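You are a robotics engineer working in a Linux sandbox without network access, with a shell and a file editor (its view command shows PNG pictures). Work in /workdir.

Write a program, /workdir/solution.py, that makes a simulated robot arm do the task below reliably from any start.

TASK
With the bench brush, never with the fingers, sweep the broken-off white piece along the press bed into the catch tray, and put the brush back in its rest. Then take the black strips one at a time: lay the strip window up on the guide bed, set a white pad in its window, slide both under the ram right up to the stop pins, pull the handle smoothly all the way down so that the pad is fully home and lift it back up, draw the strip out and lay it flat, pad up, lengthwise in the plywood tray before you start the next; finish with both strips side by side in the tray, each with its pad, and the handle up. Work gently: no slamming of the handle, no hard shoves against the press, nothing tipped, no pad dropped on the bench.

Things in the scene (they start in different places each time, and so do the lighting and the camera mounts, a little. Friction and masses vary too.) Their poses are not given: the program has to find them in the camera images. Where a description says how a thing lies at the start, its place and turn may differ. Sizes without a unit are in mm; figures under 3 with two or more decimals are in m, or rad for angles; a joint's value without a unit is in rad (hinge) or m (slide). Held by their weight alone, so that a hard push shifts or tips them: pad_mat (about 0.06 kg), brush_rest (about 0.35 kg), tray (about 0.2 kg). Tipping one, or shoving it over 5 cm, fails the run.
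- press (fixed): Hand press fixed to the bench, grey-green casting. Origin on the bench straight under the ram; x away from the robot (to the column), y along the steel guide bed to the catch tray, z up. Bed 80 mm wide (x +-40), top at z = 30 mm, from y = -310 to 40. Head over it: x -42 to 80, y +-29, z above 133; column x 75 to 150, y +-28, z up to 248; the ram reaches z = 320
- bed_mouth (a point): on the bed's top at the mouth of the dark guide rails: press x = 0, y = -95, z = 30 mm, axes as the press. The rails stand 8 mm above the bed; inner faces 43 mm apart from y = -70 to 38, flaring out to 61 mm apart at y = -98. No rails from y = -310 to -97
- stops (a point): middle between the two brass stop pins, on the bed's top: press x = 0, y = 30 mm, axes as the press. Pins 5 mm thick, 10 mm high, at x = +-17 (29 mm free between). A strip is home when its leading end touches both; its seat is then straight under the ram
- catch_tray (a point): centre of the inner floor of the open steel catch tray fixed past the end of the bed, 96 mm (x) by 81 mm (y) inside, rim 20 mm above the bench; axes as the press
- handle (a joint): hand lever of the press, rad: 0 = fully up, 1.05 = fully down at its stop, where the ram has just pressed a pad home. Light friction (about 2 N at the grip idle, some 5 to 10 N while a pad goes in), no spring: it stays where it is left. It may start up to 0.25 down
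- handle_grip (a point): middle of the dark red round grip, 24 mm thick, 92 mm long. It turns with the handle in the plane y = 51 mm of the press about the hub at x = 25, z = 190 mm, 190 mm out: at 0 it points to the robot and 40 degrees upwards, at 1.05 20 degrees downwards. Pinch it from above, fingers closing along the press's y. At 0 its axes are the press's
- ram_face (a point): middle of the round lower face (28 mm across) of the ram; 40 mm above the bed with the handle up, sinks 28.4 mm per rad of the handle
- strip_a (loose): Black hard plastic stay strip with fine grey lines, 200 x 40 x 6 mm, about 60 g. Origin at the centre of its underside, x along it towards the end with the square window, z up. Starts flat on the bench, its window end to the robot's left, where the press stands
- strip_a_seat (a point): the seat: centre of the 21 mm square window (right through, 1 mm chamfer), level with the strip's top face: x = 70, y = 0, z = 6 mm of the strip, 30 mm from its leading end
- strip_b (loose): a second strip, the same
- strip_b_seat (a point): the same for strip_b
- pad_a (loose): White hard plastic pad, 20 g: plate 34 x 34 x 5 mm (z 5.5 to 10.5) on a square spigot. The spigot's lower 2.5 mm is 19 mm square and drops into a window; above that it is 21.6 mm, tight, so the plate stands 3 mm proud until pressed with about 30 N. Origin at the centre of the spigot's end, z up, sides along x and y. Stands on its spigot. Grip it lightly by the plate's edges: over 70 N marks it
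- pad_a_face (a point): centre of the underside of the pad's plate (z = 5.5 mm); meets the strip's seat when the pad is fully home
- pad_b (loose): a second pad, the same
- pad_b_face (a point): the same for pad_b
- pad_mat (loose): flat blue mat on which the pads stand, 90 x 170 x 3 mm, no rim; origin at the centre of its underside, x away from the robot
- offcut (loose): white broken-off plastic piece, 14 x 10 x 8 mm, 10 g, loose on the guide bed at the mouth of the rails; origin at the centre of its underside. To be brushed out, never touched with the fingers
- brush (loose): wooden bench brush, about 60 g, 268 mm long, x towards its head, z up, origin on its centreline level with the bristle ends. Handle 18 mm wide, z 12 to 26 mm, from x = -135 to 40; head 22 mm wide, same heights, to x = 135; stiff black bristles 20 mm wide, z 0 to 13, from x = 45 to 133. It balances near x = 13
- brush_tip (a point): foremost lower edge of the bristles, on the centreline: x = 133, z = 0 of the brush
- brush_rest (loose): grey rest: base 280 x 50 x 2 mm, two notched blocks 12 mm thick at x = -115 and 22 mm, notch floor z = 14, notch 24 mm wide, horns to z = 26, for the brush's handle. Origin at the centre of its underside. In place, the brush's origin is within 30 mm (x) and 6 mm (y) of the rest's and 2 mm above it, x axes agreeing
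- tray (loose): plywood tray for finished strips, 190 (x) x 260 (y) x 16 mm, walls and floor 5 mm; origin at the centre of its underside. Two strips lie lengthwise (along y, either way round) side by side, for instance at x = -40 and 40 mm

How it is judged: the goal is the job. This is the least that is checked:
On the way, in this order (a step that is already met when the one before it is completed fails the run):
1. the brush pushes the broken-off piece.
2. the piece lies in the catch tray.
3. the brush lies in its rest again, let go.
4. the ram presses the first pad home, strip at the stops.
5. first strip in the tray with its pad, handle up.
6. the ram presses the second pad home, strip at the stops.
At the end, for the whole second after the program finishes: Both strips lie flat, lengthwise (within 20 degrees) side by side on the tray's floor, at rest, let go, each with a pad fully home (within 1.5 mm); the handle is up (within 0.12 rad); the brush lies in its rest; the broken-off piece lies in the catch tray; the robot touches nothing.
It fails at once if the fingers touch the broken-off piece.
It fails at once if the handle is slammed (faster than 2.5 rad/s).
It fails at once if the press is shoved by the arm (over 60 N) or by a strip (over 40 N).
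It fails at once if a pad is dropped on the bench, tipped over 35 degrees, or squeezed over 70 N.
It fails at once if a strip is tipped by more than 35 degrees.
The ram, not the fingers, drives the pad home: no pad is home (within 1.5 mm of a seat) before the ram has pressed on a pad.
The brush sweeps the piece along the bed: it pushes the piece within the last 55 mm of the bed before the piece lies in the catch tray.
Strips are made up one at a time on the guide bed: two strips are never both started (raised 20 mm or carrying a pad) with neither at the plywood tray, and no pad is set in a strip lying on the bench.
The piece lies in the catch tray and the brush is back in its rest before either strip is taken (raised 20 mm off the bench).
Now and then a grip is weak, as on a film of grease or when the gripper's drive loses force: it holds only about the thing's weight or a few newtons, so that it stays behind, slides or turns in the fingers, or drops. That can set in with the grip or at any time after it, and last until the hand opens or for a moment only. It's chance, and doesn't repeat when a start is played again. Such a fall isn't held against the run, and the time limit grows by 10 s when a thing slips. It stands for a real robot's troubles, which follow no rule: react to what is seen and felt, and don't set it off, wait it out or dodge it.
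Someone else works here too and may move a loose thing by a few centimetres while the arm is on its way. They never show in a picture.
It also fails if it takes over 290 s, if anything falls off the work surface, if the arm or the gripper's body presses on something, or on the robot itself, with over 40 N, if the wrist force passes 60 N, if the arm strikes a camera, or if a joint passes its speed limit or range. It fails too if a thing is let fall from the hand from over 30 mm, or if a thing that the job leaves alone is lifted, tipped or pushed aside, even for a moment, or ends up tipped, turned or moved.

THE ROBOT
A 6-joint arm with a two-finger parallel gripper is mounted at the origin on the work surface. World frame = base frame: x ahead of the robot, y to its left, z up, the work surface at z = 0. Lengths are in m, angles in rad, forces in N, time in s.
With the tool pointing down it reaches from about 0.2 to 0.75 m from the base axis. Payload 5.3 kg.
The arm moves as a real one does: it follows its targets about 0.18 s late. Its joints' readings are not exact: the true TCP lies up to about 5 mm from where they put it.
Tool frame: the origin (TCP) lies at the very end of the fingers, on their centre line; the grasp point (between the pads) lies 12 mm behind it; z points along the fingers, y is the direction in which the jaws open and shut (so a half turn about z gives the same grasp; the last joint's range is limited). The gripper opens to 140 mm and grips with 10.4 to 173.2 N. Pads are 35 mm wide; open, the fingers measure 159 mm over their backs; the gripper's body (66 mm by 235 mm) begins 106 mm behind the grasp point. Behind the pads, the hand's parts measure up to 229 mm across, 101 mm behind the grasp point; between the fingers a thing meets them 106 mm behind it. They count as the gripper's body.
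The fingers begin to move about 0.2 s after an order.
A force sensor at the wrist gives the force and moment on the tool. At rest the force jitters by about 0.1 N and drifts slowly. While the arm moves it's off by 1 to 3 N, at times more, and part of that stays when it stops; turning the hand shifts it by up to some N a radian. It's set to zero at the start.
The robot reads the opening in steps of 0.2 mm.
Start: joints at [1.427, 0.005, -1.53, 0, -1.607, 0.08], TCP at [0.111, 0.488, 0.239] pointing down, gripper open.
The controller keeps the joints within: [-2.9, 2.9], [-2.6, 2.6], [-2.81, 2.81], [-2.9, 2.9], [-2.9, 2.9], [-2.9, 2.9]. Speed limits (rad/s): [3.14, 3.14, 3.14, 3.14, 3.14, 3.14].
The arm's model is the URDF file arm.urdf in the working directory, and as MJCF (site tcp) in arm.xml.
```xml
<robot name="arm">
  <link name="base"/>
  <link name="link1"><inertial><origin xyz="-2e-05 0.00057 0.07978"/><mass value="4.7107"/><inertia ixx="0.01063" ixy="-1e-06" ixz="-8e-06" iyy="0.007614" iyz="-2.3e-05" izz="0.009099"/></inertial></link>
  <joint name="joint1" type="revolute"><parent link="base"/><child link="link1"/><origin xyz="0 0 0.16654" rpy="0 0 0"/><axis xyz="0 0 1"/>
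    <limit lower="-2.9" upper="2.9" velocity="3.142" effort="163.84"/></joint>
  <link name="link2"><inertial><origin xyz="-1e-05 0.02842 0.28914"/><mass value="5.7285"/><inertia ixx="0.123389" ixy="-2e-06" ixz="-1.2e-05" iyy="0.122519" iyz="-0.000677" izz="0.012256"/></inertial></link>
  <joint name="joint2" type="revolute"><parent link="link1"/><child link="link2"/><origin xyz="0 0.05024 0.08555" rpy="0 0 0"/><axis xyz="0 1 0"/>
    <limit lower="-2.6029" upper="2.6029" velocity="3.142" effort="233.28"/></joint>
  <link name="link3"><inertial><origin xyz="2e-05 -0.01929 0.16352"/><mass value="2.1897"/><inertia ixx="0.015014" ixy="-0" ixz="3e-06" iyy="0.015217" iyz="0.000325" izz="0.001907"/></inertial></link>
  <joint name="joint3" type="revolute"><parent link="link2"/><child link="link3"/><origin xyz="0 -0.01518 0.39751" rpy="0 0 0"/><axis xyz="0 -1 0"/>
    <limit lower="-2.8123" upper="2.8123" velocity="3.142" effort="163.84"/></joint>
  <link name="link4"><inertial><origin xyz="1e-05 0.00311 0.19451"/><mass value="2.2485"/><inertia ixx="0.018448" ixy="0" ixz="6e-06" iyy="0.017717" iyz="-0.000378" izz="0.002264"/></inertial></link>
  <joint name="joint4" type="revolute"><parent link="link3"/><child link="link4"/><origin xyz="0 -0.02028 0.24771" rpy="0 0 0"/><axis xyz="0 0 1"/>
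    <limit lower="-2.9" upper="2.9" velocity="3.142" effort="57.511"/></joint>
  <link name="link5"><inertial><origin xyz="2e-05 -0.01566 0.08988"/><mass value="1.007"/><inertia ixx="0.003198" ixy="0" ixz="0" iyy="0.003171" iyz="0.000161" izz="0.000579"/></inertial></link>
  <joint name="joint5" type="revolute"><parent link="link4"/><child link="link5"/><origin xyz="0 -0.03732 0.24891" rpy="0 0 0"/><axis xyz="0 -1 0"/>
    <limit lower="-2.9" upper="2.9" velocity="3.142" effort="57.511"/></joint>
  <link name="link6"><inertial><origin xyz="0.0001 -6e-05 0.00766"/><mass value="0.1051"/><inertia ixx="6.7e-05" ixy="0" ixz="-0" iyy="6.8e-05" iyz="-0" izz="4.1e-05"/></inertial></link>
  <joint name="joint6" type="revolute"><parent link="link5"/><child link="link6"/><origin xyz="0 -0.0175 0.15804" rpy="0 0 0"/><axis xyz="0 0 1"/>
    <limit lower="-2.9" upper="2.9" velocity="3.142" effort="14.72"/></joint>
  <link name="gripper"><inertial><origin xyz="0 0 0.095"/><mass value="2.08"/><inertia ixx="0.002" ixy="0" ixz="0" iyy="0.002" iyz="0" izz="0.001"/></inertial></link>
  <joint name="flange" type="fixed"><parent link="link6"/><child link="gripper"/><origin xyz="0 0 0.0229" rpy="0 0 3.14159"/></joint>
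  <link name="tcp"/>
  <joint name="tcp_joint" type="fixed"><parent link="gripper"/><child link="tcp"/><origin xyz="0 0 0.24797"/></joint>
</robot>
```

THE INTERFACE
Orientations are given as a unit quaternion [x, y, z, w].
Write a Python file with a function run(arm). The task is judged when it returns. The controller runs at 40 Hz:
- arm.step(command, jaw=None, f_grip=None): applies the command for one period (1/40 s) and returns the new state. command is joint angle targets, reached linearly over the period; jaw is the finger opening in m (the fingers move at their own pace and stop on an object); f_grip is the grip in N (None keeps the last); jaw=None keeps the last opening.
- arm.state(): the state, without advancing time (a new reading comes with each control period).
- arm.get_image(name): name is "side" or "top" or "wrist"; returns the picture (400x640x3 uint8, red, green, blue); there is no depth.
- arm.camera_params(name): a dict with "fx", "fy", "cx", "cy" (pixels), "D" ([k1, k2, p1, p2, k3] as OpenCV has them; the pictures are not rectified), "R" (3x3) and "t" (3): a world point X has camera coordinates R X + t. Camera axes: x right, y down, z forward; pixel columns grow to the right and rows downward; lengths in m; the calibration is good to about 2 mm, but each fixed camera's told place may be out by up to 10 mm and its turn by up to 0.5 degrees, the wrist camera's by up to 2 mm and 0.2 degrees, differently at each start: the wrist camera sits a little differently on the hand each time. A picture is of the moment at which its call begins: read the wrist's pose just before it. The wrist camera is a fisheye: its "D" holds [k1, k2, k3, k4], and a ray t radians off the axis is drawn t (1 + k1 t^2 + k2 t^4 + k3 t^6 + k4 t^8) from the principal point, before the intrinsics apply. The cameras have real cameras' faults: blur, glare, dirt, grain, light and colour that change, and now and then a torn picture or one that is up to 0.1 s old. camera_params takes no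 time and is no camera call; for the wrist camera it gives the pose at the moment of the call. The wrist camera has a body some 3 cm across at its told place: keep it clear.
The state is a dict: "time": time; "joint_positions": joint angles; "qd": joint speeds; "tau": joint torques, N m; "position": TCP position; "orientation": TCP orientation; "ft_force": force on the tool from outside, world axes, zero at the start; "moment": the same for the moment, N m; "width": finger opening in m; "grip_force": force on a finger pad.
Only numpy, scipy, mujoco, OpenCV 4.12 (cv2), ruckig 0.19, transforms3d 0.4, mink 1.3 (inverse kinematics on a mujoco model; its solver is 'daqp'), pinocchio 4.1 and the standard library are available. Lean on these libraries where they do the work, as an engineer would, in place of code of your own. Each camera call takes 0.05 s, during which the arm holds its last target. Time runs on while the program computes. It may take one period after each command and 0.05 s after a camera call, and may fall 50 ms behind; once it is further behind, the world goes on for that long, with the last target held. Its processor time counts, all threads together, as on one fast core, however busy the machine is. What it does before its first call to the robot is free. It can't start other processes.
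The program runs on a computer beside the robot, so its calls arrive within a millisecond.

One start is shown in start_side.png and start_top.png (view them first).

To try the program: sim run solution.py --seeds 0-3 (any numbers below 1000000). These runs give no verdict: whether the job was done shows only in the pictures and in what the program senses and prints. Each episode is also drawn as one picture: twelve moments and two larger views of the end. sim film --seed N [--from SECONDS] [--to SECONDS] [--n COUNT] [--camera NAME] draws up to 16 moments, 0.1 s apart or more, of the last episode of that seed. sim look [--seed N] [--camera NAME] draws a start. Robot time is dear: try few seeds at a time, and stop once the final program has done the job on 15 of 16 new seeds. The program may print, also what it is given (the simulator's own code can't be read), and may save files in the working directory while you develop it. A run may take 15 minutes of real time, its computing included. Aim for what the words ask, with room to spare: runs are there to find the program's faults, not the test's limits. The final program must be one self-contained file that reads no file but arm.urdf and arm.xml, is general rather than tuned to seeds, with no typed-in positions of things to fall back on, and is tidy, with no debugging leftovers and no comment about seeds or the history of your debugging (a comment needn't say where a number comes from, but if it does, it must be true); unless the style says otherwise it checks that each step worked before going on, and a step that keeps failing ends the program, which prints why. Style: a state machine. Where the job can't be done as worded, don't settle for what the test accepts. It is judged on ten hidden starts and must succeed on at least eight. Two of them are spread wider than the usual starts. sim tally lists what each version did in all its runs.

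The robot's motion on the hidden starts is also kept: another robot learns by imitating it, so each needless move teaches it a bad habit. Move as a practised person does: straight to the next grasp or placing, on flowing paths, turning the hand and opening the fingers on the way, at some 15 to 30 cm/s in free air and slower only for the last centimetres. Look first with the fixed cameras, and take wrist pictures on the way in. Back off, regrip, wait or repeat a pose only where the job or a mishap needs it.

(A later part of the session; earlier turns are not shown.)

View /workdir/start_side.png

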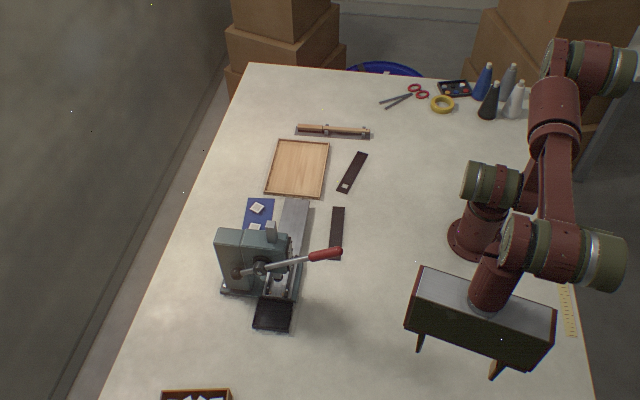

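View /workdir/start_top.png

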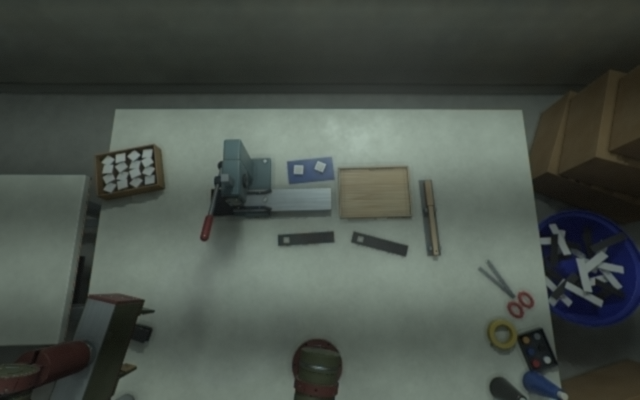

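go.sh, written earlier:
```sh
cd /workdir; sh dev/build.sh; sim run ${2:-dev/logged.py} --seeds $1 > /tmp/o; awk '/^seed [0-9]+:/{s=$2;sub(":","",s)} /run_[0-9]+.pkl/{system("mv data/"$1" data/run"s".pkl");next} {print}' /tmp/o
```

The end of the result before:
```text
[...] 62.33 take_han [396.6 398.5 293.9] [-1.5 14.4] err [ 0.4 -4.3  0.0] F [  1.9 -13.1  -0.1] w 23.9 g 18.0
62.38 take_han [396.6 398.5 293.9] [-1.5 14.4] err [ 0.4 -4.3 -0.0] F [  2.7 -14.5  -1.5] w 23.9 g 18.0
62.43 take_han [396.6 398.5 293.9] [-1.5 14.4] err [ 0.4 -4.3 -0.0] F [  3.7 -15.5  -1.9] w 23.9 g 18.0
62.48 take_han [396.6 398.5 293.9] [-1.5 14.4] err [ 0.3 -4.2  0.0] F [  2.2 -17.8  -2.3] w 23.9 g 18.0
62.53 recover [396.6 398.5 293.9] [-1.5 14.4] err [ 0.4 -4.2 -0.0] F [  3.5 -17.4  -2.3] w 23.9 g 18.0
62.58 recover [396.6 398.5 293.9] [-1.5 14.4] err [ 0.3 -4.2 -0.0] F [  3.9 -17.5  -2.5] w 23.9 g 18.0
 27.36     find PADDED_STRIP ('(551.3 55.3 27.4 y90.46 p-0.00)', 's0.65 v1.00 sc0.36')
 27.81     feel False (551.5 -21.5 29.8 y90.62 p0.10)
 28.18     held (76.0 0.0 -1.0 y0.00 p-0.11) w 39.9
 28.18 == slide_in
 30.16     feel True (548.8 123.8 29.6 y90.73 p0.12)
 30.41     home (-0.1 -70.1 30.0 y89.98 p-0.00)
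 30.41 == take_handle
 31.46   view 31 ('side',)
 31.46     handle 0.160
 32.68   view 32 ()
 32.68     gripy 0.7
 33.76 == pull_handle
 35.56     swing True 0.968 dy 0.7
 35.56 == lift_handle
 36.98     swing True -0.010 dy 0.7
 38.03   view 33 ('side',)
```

```bash
cd /workdir && cat > dev/hd.py <<'EOF'
exec(open('dev/off.py').read())
import matplotlib; matplotlib.use('Agg'); import matplotlib.pyplot as plt
seeds=sys.argv[1:];fig,ax=plt.subplots(len(seeds),2,figsize=(16,3*len(seeds)),squeeze=False)
for a,s in zip(ax,seeds):
    L=load(s);lever=[v['lever'][0] for v in L['views'] if v['lever'][0] is not None][-1]
    T=[t for t in L['ticks'] if t[1] in('pull_handle','lift_handle') and t[5]<.03]
    tt=np.array([t[0] for t in T]);cuts=[0,*(np.flatnonzero(np.diff(tt)>1)+1),len(T)]
    for k,(i,j) in enumerate(zip(cuts,cuts[1:])):
        if k>1:break
        an=[];F=[]
        for t in T[i:j]:
            p=apply(np.linalg.inv(lever),t[3])-(0.025,.051,.19);g=between(handle_frame(np.eye(4),0),handle_frame(np.eye(4),0)@HANDLE_GRASP)[:3,3]
            ang=np.radians(40)-np.arctan2(p[2],-p[0])+np.arctan2(g[2],-g[0]);an.append(ang);F.append(handle_frame(lever,ang)[:3,:3].T@t[4])
        a[k].plot(an,F,'.-');a[k].set_title(s);a[k].grid();a[k].set_xticks(np.arange(0,1.11,.05));a[k].tick_params(labelsize=7)
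plt.tight_layout();plt.savefig('pics/a.png',dpi=90)
EOF
python dev/hd.py 2 3 4 5
```

View /workdir/pics/a.png

```text
Traceback (most recent call last):
  File "/workdir/dev/hd.py", line 2, in <module>
    import matplotlib; matplotlib.use('Agg'); import matplotlib.pyplot as plt
    ^^^^^^^^^^^^^^^^^
ModuleNotFoundError: No module named 'matplotlib'
```

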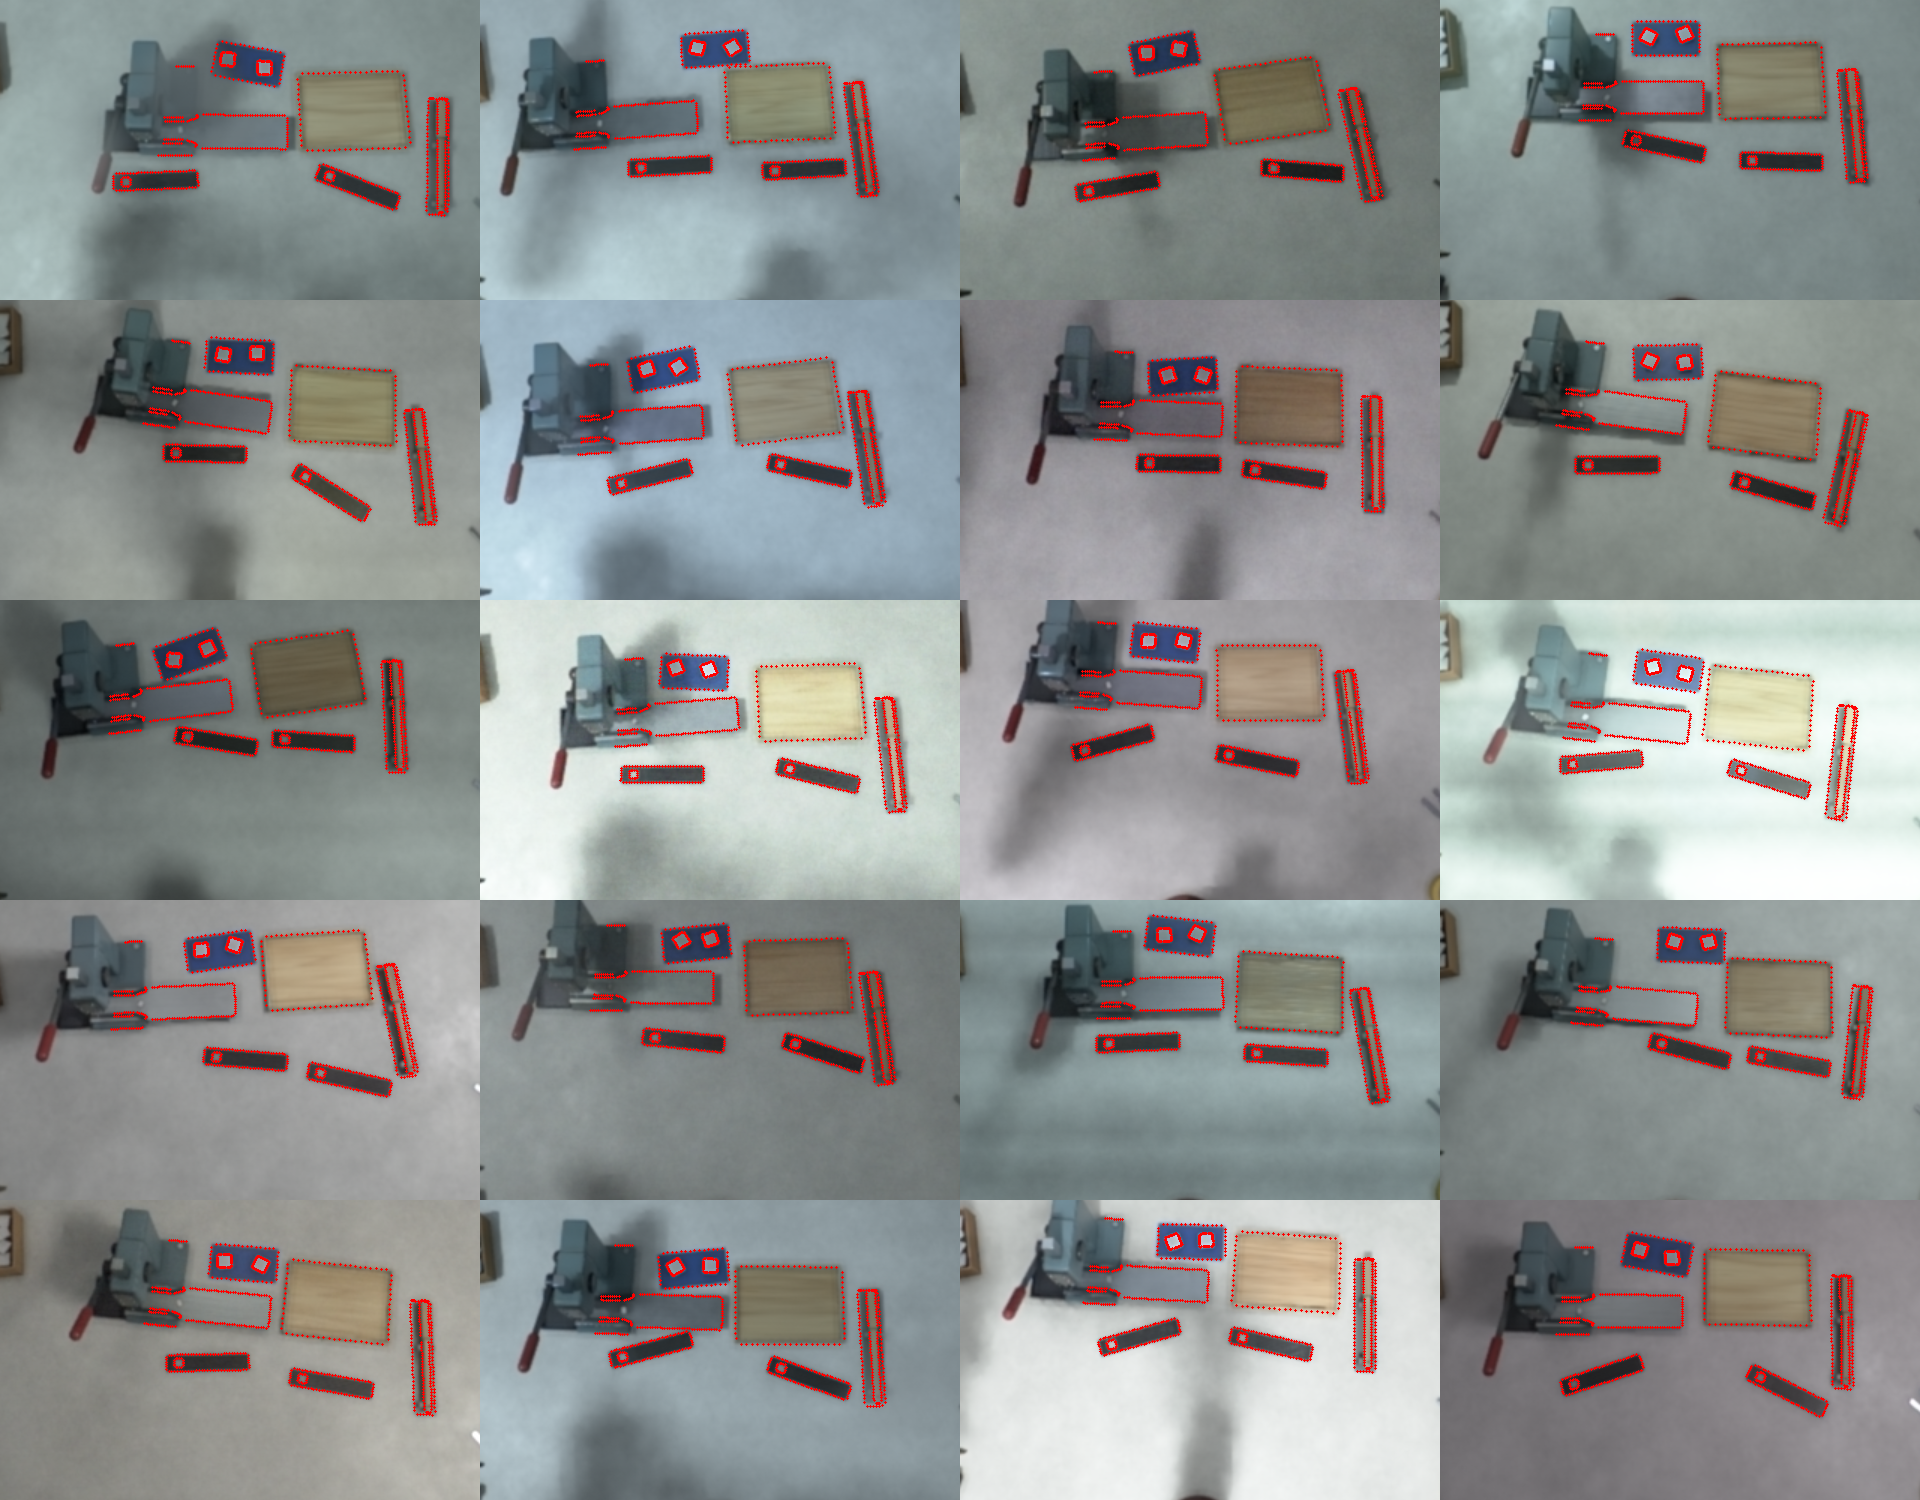

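```bash
cd /workdir && cat > dev/hd.py <<'EOF'
exec(open('dev/off.py').read())
seeds=sys.argv[1:];rows=[]
for s in seeds:
    L=load(s);lever=[v['lever'][0] for v in L['views'] if v['lever'][0] is not None][-1]
    T=[t for t in L['ticks'] if t[1] in('pull_handle','lift_handle') and t[5]<.03]
    tt=np.array([t[0] for t in T]);cuts=[0,*(np.flatnonzero(np.diff(tt)>1)+1),len(T)];row=[]
    for k,(i,j) in enumerate(zip(cuts,cuts[1:])):
        if k>1:break
        an=[];F=[]
        for t in T[i:j]:
            p=apply(np.linalg.inv(lever),t[3])-(0.025,.051,.19);g=between(handle_frame(np.eye(4),0),handle_frame(np.eye(4),0)@HANDLE_GRASP)[:3,3]
            ang=np.radians(40)-np.arctan2(p[2],-p[0])+np.arctan2(g[2],-g[0]);an.append(ang);F.append(handle_frame(lever,ang)[:3,:3].T@t[4])
        an=np.array(an);F=np.array(F);im=np.full((300,900,3),255,np.uint8);X=lambda a:np.int32(40+a*750);Y=lambda f:np.int32(170-f*6)
        for a in np.arange(0,1.11,.05): cv2.line(im,(X(a),0),(X(a),300),(220,220,220));cv2.putText(im,'%.2f'%a,(X(a)-12,295),0,.33,(0,0,0))
        for f in range(-20,30,5): cv2.line(im,(0,Y(f)),(900,Y(f)),(220,220,220) if f else (0,0,0));cv2.putText(im,str(f),(0,Y(f)),0,.35,(0,0,0))
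        for c,col in enumerate(((0,0,255),(0,160,0),(255,0,0))): cv2.polylines(im,[np.stack([X(an),Y(F[:,c])],1)],False,col,1,16)
        cv2.putText(im,s,(400,20),0,.6,(0,0,0));row.append(im)
    rows.append(np.hstack((row+[im*0])[:2]))
cv2.imwrite('pics/a.png',np.vstack(rows))
EOF
python dev/hd.py 2 3 4 5
```

View /workdir/pics/a.png

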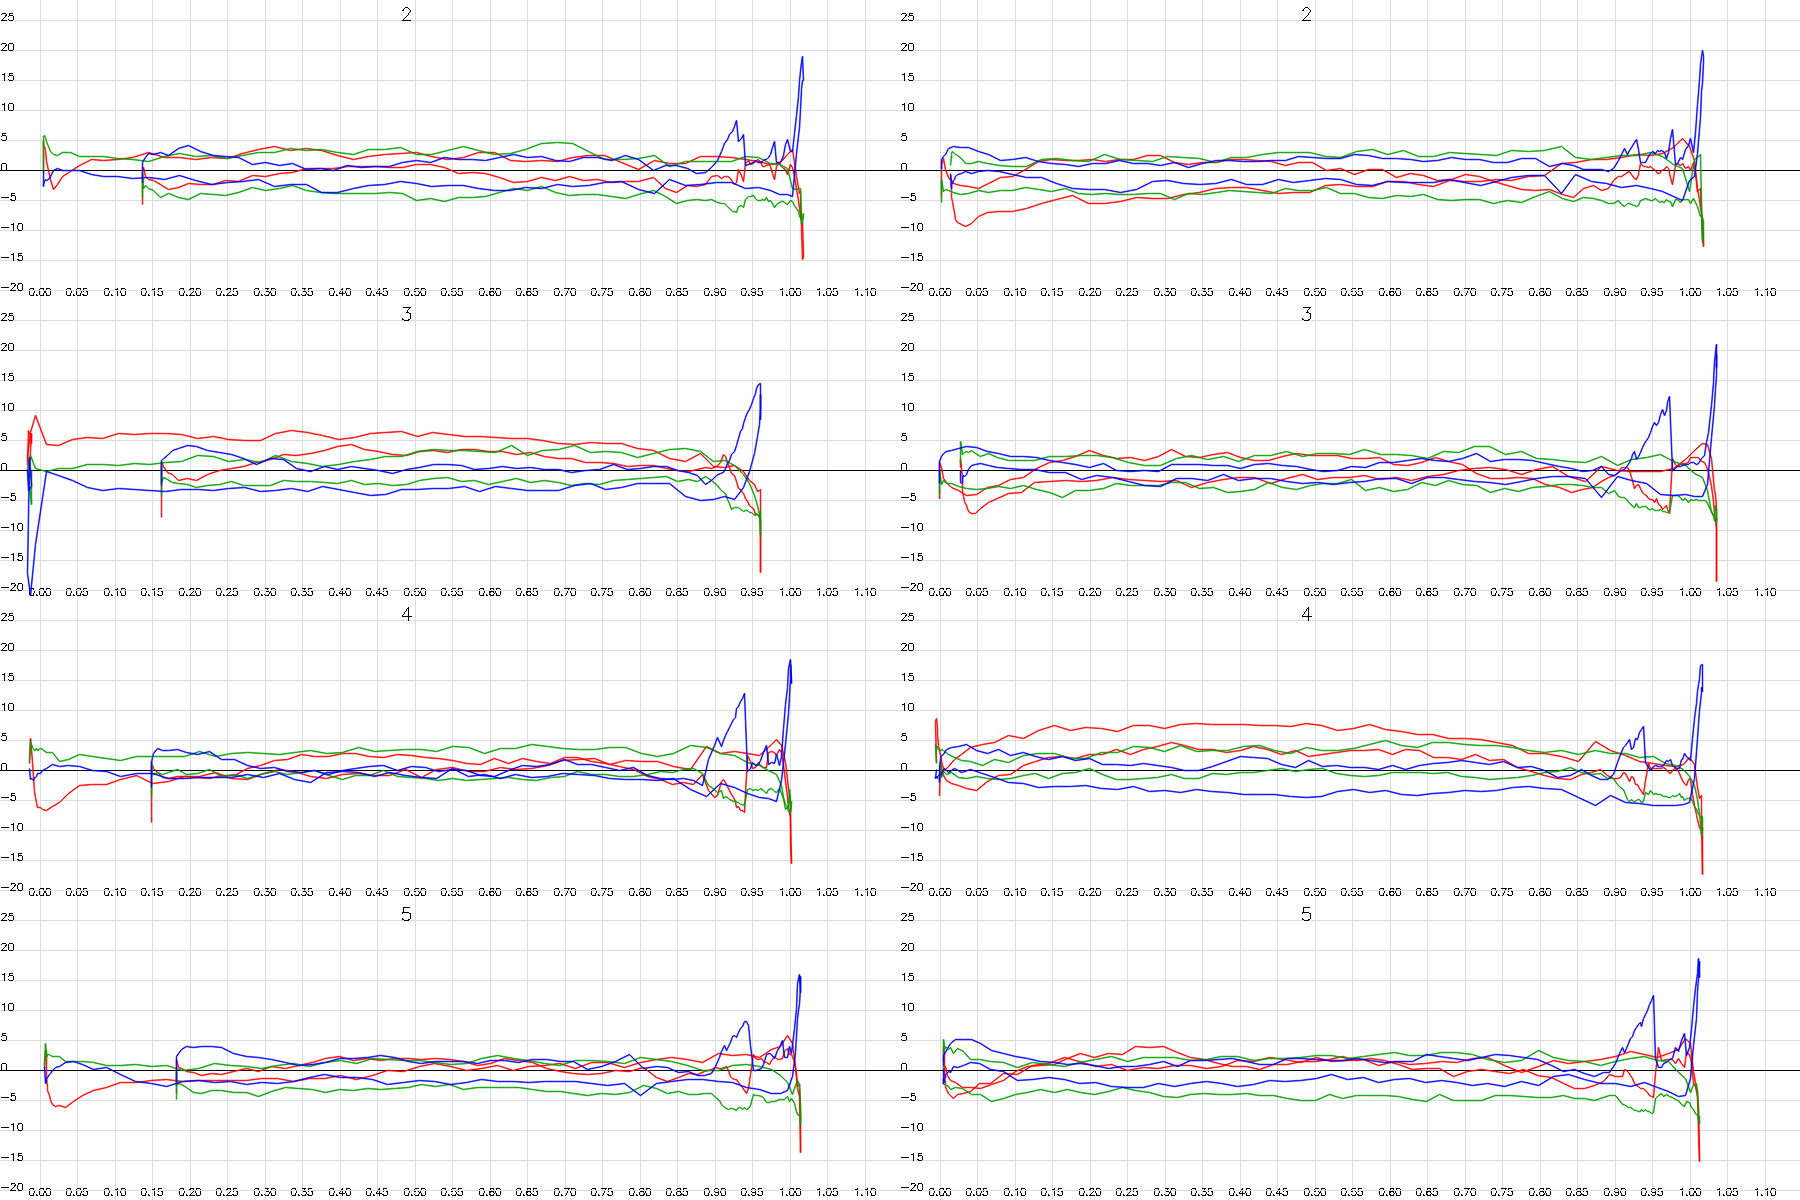

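```bash
cd /workdir && cat > /tmp/e.py <<'EOF'
import sys;sys.path.insert(0,'/workdir/dev');from ed import edit
edit('p3_job.py',('    def swing_until(','    def leave_handle('),'''    def swing_to_stop(self, way, firm, most):
        """Run the swing (way 1 is down, -1 up); halt and return True at a hard stop.

        A pad going in resists more and more too, but slowly. So a firm force counts only if it
        has risen steeply; at the most force the swing ends in any case.
        """
        robot, record = self.robot, []
        while robot.strokes:
            robot.tick()
            angle = self.grip_angle()
            force = way * np.dot(robot.force, handle_frame(self.lever, angle)[:3, 2])
            before = next((then for at, then in reversed(record) if way * (angle - at) > 0.015), force)
            record.append((angle, force))
            if force > most or (force > firm and force - before > 9):
                robot.halt()
                self.handle_angle = angle
                return True
        return False

''',
'if not self.swing_until(16):','if not self.swing_to_stop(1, 14, 24):',
'self.swing_until(-12)','self.swing_to_stop(-1, 8, 12)',
'HANDLE_STOP - 0.09:','HANDLE_STOP - 0.07:',
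'self.swing(self.handle_angle - (HANDLE_STOP - 0.035), 0.16)','self.swing(self.handle_angle - (HANDLE_STOP - 0.045), 0.16)',
'frame(z=0.045), observe)','frame(z=0.045), observe, 2.5 * MM)',
'        robot.grip(0.024, 18)\n','        robot.grip(0.024, 11)       # lightly at first, while the hand centres itself\n        robot.grip_force = 24\n')
edit('p4_log.py',"'swing_until'","'swing_to_stop'")
EOF
python /tmp/e.py; sh dev/go.sh 3,6,7,8; python dev/sum.py 3 6 7 8; python dev/hd.py 3 6 7 8
```

View /workdir/pics/a.png

```text
seed 3: ran (83.59 s, 0.44 s of it while the program computed)
  peaks (forces smoothed over 0.04 s; joint_speed as a share of its limit): {'wrist_N': 23.74, 'joint_speed': 0.48}; upsets: ['strip_a was moved 25 mm at 2.8 s']
  printed:
    24.3 set_pad: it slipped from the fingers; trying again.
    30.2 set_pad: the pad does not sit in the window; trying again.
    82.1 Done: the bed is swept and both strips lie in the tray with their pads pressed home.
seed 6: ran (76.2 s, 0.4 s of it while the program computed)
  peaks (forces smoothed over 0.04 s; joint_speed as a share of its limit): {'wrist_N': 27.64, 'joint_speed': 0.49}
  printed:
    25.3 set_pad: the pad does not sit in the window; trying again.
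    40.0 lift_handle: the handle stopped short; trying again.
    51.7 lift_handle: the handle stopped short; trying again.
    63.2 lift_handle: the handle stopped short; trying again.
    74.7 Stopped: lift_handle keeps failing: the handle stopped short.
seed 7: ran (109.74 s, 2.12 s of it while the program computed)
  peaks (forces smoothed over 0.04 s; joint_speed as a share of its limit): {'wrist_N': 23.07, 'joint_speed': 0.48}
  printed:
    9.4 sweep: the wrist camera gives no steady sight of the place; trying again.
    10.9 sweep: the wrist camera gives no steady sight of the place; trying again.
    26.6 sweep: the wrist camera gives no steady sight of the place; trying again.
    88.1 set_pad: the wrist camera gives no steady sight of the place; trying again.
    89.5 set_pad: the wrist camera gives no steady sight of the place; trying again.
    96.0 take_strip: the wrist camera gives no steady sight of the place; trying again.
    99.8 take_strip: the wrist camera gives no steady sight of the place; trying again.
    104.1 take_strip: the wrist camera gives no steady sight of the place; trying again.
    108.0 Stopped: take_strip keeps failing: the wrist camera gives no steady sight of the place.
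seed 8: ran (74.38 s, 0.41 s of it while the program computed)
  peaks (forces smoothed over 0.04 s; joint_speed as a share of its limit): {'wrist_N': 22.82, 'joint_speed': 0.48}; upsets: ['strip_a was moved 16 mm at 3.3 s']
  printed:
    72.9 Done: the bed is swept and both strips lie in the tray with their pads pressed home.
seed 3 drawn, picture: /workdir/pics/film_37_3.png
seed 6 drawn, picture: /workdir/pics/film_37_6.png
seed 7 drawn, picture: /workdir/pics/film_37_7.png
seed 8 drawn, picture: /workdir/pics/film_37_8.png
4 run
--3: 82s views 64 fix 0.4 -0.4 0.3 floor -1.84 -2.55 -1.74 -2.24 | high -0.05 -0.19 -0.71 2.40 0.22 -0.05 -0.50 -0.04 0.01
    home -0.0 -70.1 30.0 0.0 -70.1 30.0 | handle 0.160 0.027 0.026 0.031 | swing True 1.030 dy -0.4 False 0.032 dy -0.4 True 1.026 dy -0.2 False 0.029 dy -0.2
    piece [ -3. -76.] [ -3. -76.] spots 0.72 NONE TRAY REST TRAY REST pressfail 
    F return_brush 12 take_strip 13 set_pad 11 slide_in 9 pull_handle 24 lift_handle 24
    weak ['24.1:set_pad:6', '33.0:set_pad:6', '41.5:take_handle:8']
--6: 75s views 48 fix 0.2 -1.0 0.9 floor -1.84 -2.45 | high 0.07 -0.08 -0.61 2.33 2.43
    home -0.1 -69.1 30.0 -0.3 -69.0 30.0 -0.0 -68.8 30.0 -0.2 -68.6 30.0 | handle 0.207 0.020 0.020 0.005 0.004 0.013 0.013 0.010 | swing True 0.919 dy 0.2 False 0.030 dy 0.2 True 0.938 dy -1.7 False 0.030 dy -1.7 True 0.922 dy 0.4 False 0.027 dy 0.4 True 0.918 dy 0.3 False 0.029 dy 0.3
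    piece [  4. -68.] [  4. -68.] spots 0.62 NONE TRAY REST pressfail 
    F return_brush 11 take_strip 24 lay_strip 9 set_pad 8 take_handle 24 pull_handle 28 lift_handle 28
    weak ['42.4:take_strip:5', '54.0:take_strip:5', '65.5:take_strip:5']
--7: 108s views 167 fix 0.3 -0.1 0.1 floor -1.84 -2.51 -1.78 -2.46 | high -0.82 -0.76 1.35 1.24 -0.67 0.99 -0.10 -0.68 -0.09
    home -0.2 -69.6 30.0 | handle 0.203 0.030 | swing True 1.013 dy 0.3 False 0.011 dy 0.3
    piece [ -1. -60.] [ -1. -61.] [ -2. -60.] [ -2. -60.] [ -1. -60.] [ -2. -60.] [ -2. -60.] [ -1. -60.] [ -2. -60.] [ -2. -60.] [ -2. -60.] [ -2. -60.] [ -1. -60.] [ -2. -60.] [ -2. -60.] [ -1. -60.] [ -1. -60.] [ -2. -60.] [ -2. -60.] [ -2. -60.] [ -2. -60.] [ -2. -60.] [ -2. -60.] spots 0.33 NONE REST REST STRIP STRIP STRIP STRIP STRIP STRIP STRIP STRIP STRIP STRIP STRIP STRIP STRIP STRIP STRIP STRIP TRAY REST STRIP STRIP REST PADDED_STRIP PADDED_STRIP PADDED_STRIP PADDED_STRIP PADDED_STRIP PADDED_STRIP PADDED_STRIP REST PADDED_STRIP PADDED_STRIP PADDED_STRIP REST PADDED_STRIP PADDED_STRIP PADDED_STRIP PADDED_STRIP PADDED_STRIP TRAY REST PADDED_STRIP PADDED_STRIP PADDED_STRIP TRAY REST PADDED_STRIP PADDED_STRIP PADDED_STRIP PADDED_STRIP PADDED_STRIP PADDED_STRIP PADDED_STRIP PADDED_STRIP PADDED_STRIP PADDED_STRIP PADDED_STRIP pressfail False False False False False False False False False False False
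    F take_brush 10 recover 16 return_brush 20 take_strip 11 pull_handle 19 lift_handle 26
    weak ['57.0:set_pad:8', '66.4:take_handle:9']
--8: 73s views 54 fix -0.3 0.2 0.0 floor -1.85 -3.69 -1.77 -2.61 | high 0.15 -0.19 -1.84 -0.07 -0.46 -0.84 -0.17 -0.08
    home 0.8 -74.3 30.0 0.1 -70.0 30.0 | handle 0.138 -0.008 -0.008 -0.005 | swing True 0.992 dy -0.5 False -0.005 dy -0.5 True 1.009 dy -0.1 False 0.014 dy -0.1
    piece [  3. -77.] [  3. -77.] spots 0.47 NONE  pressfail 
    F return_brush 10 take_strip 17 take_pad 11 slide_in 11 pull_handle 17 lift_handle 24
    weak ['33.1:take_handle:8']
```

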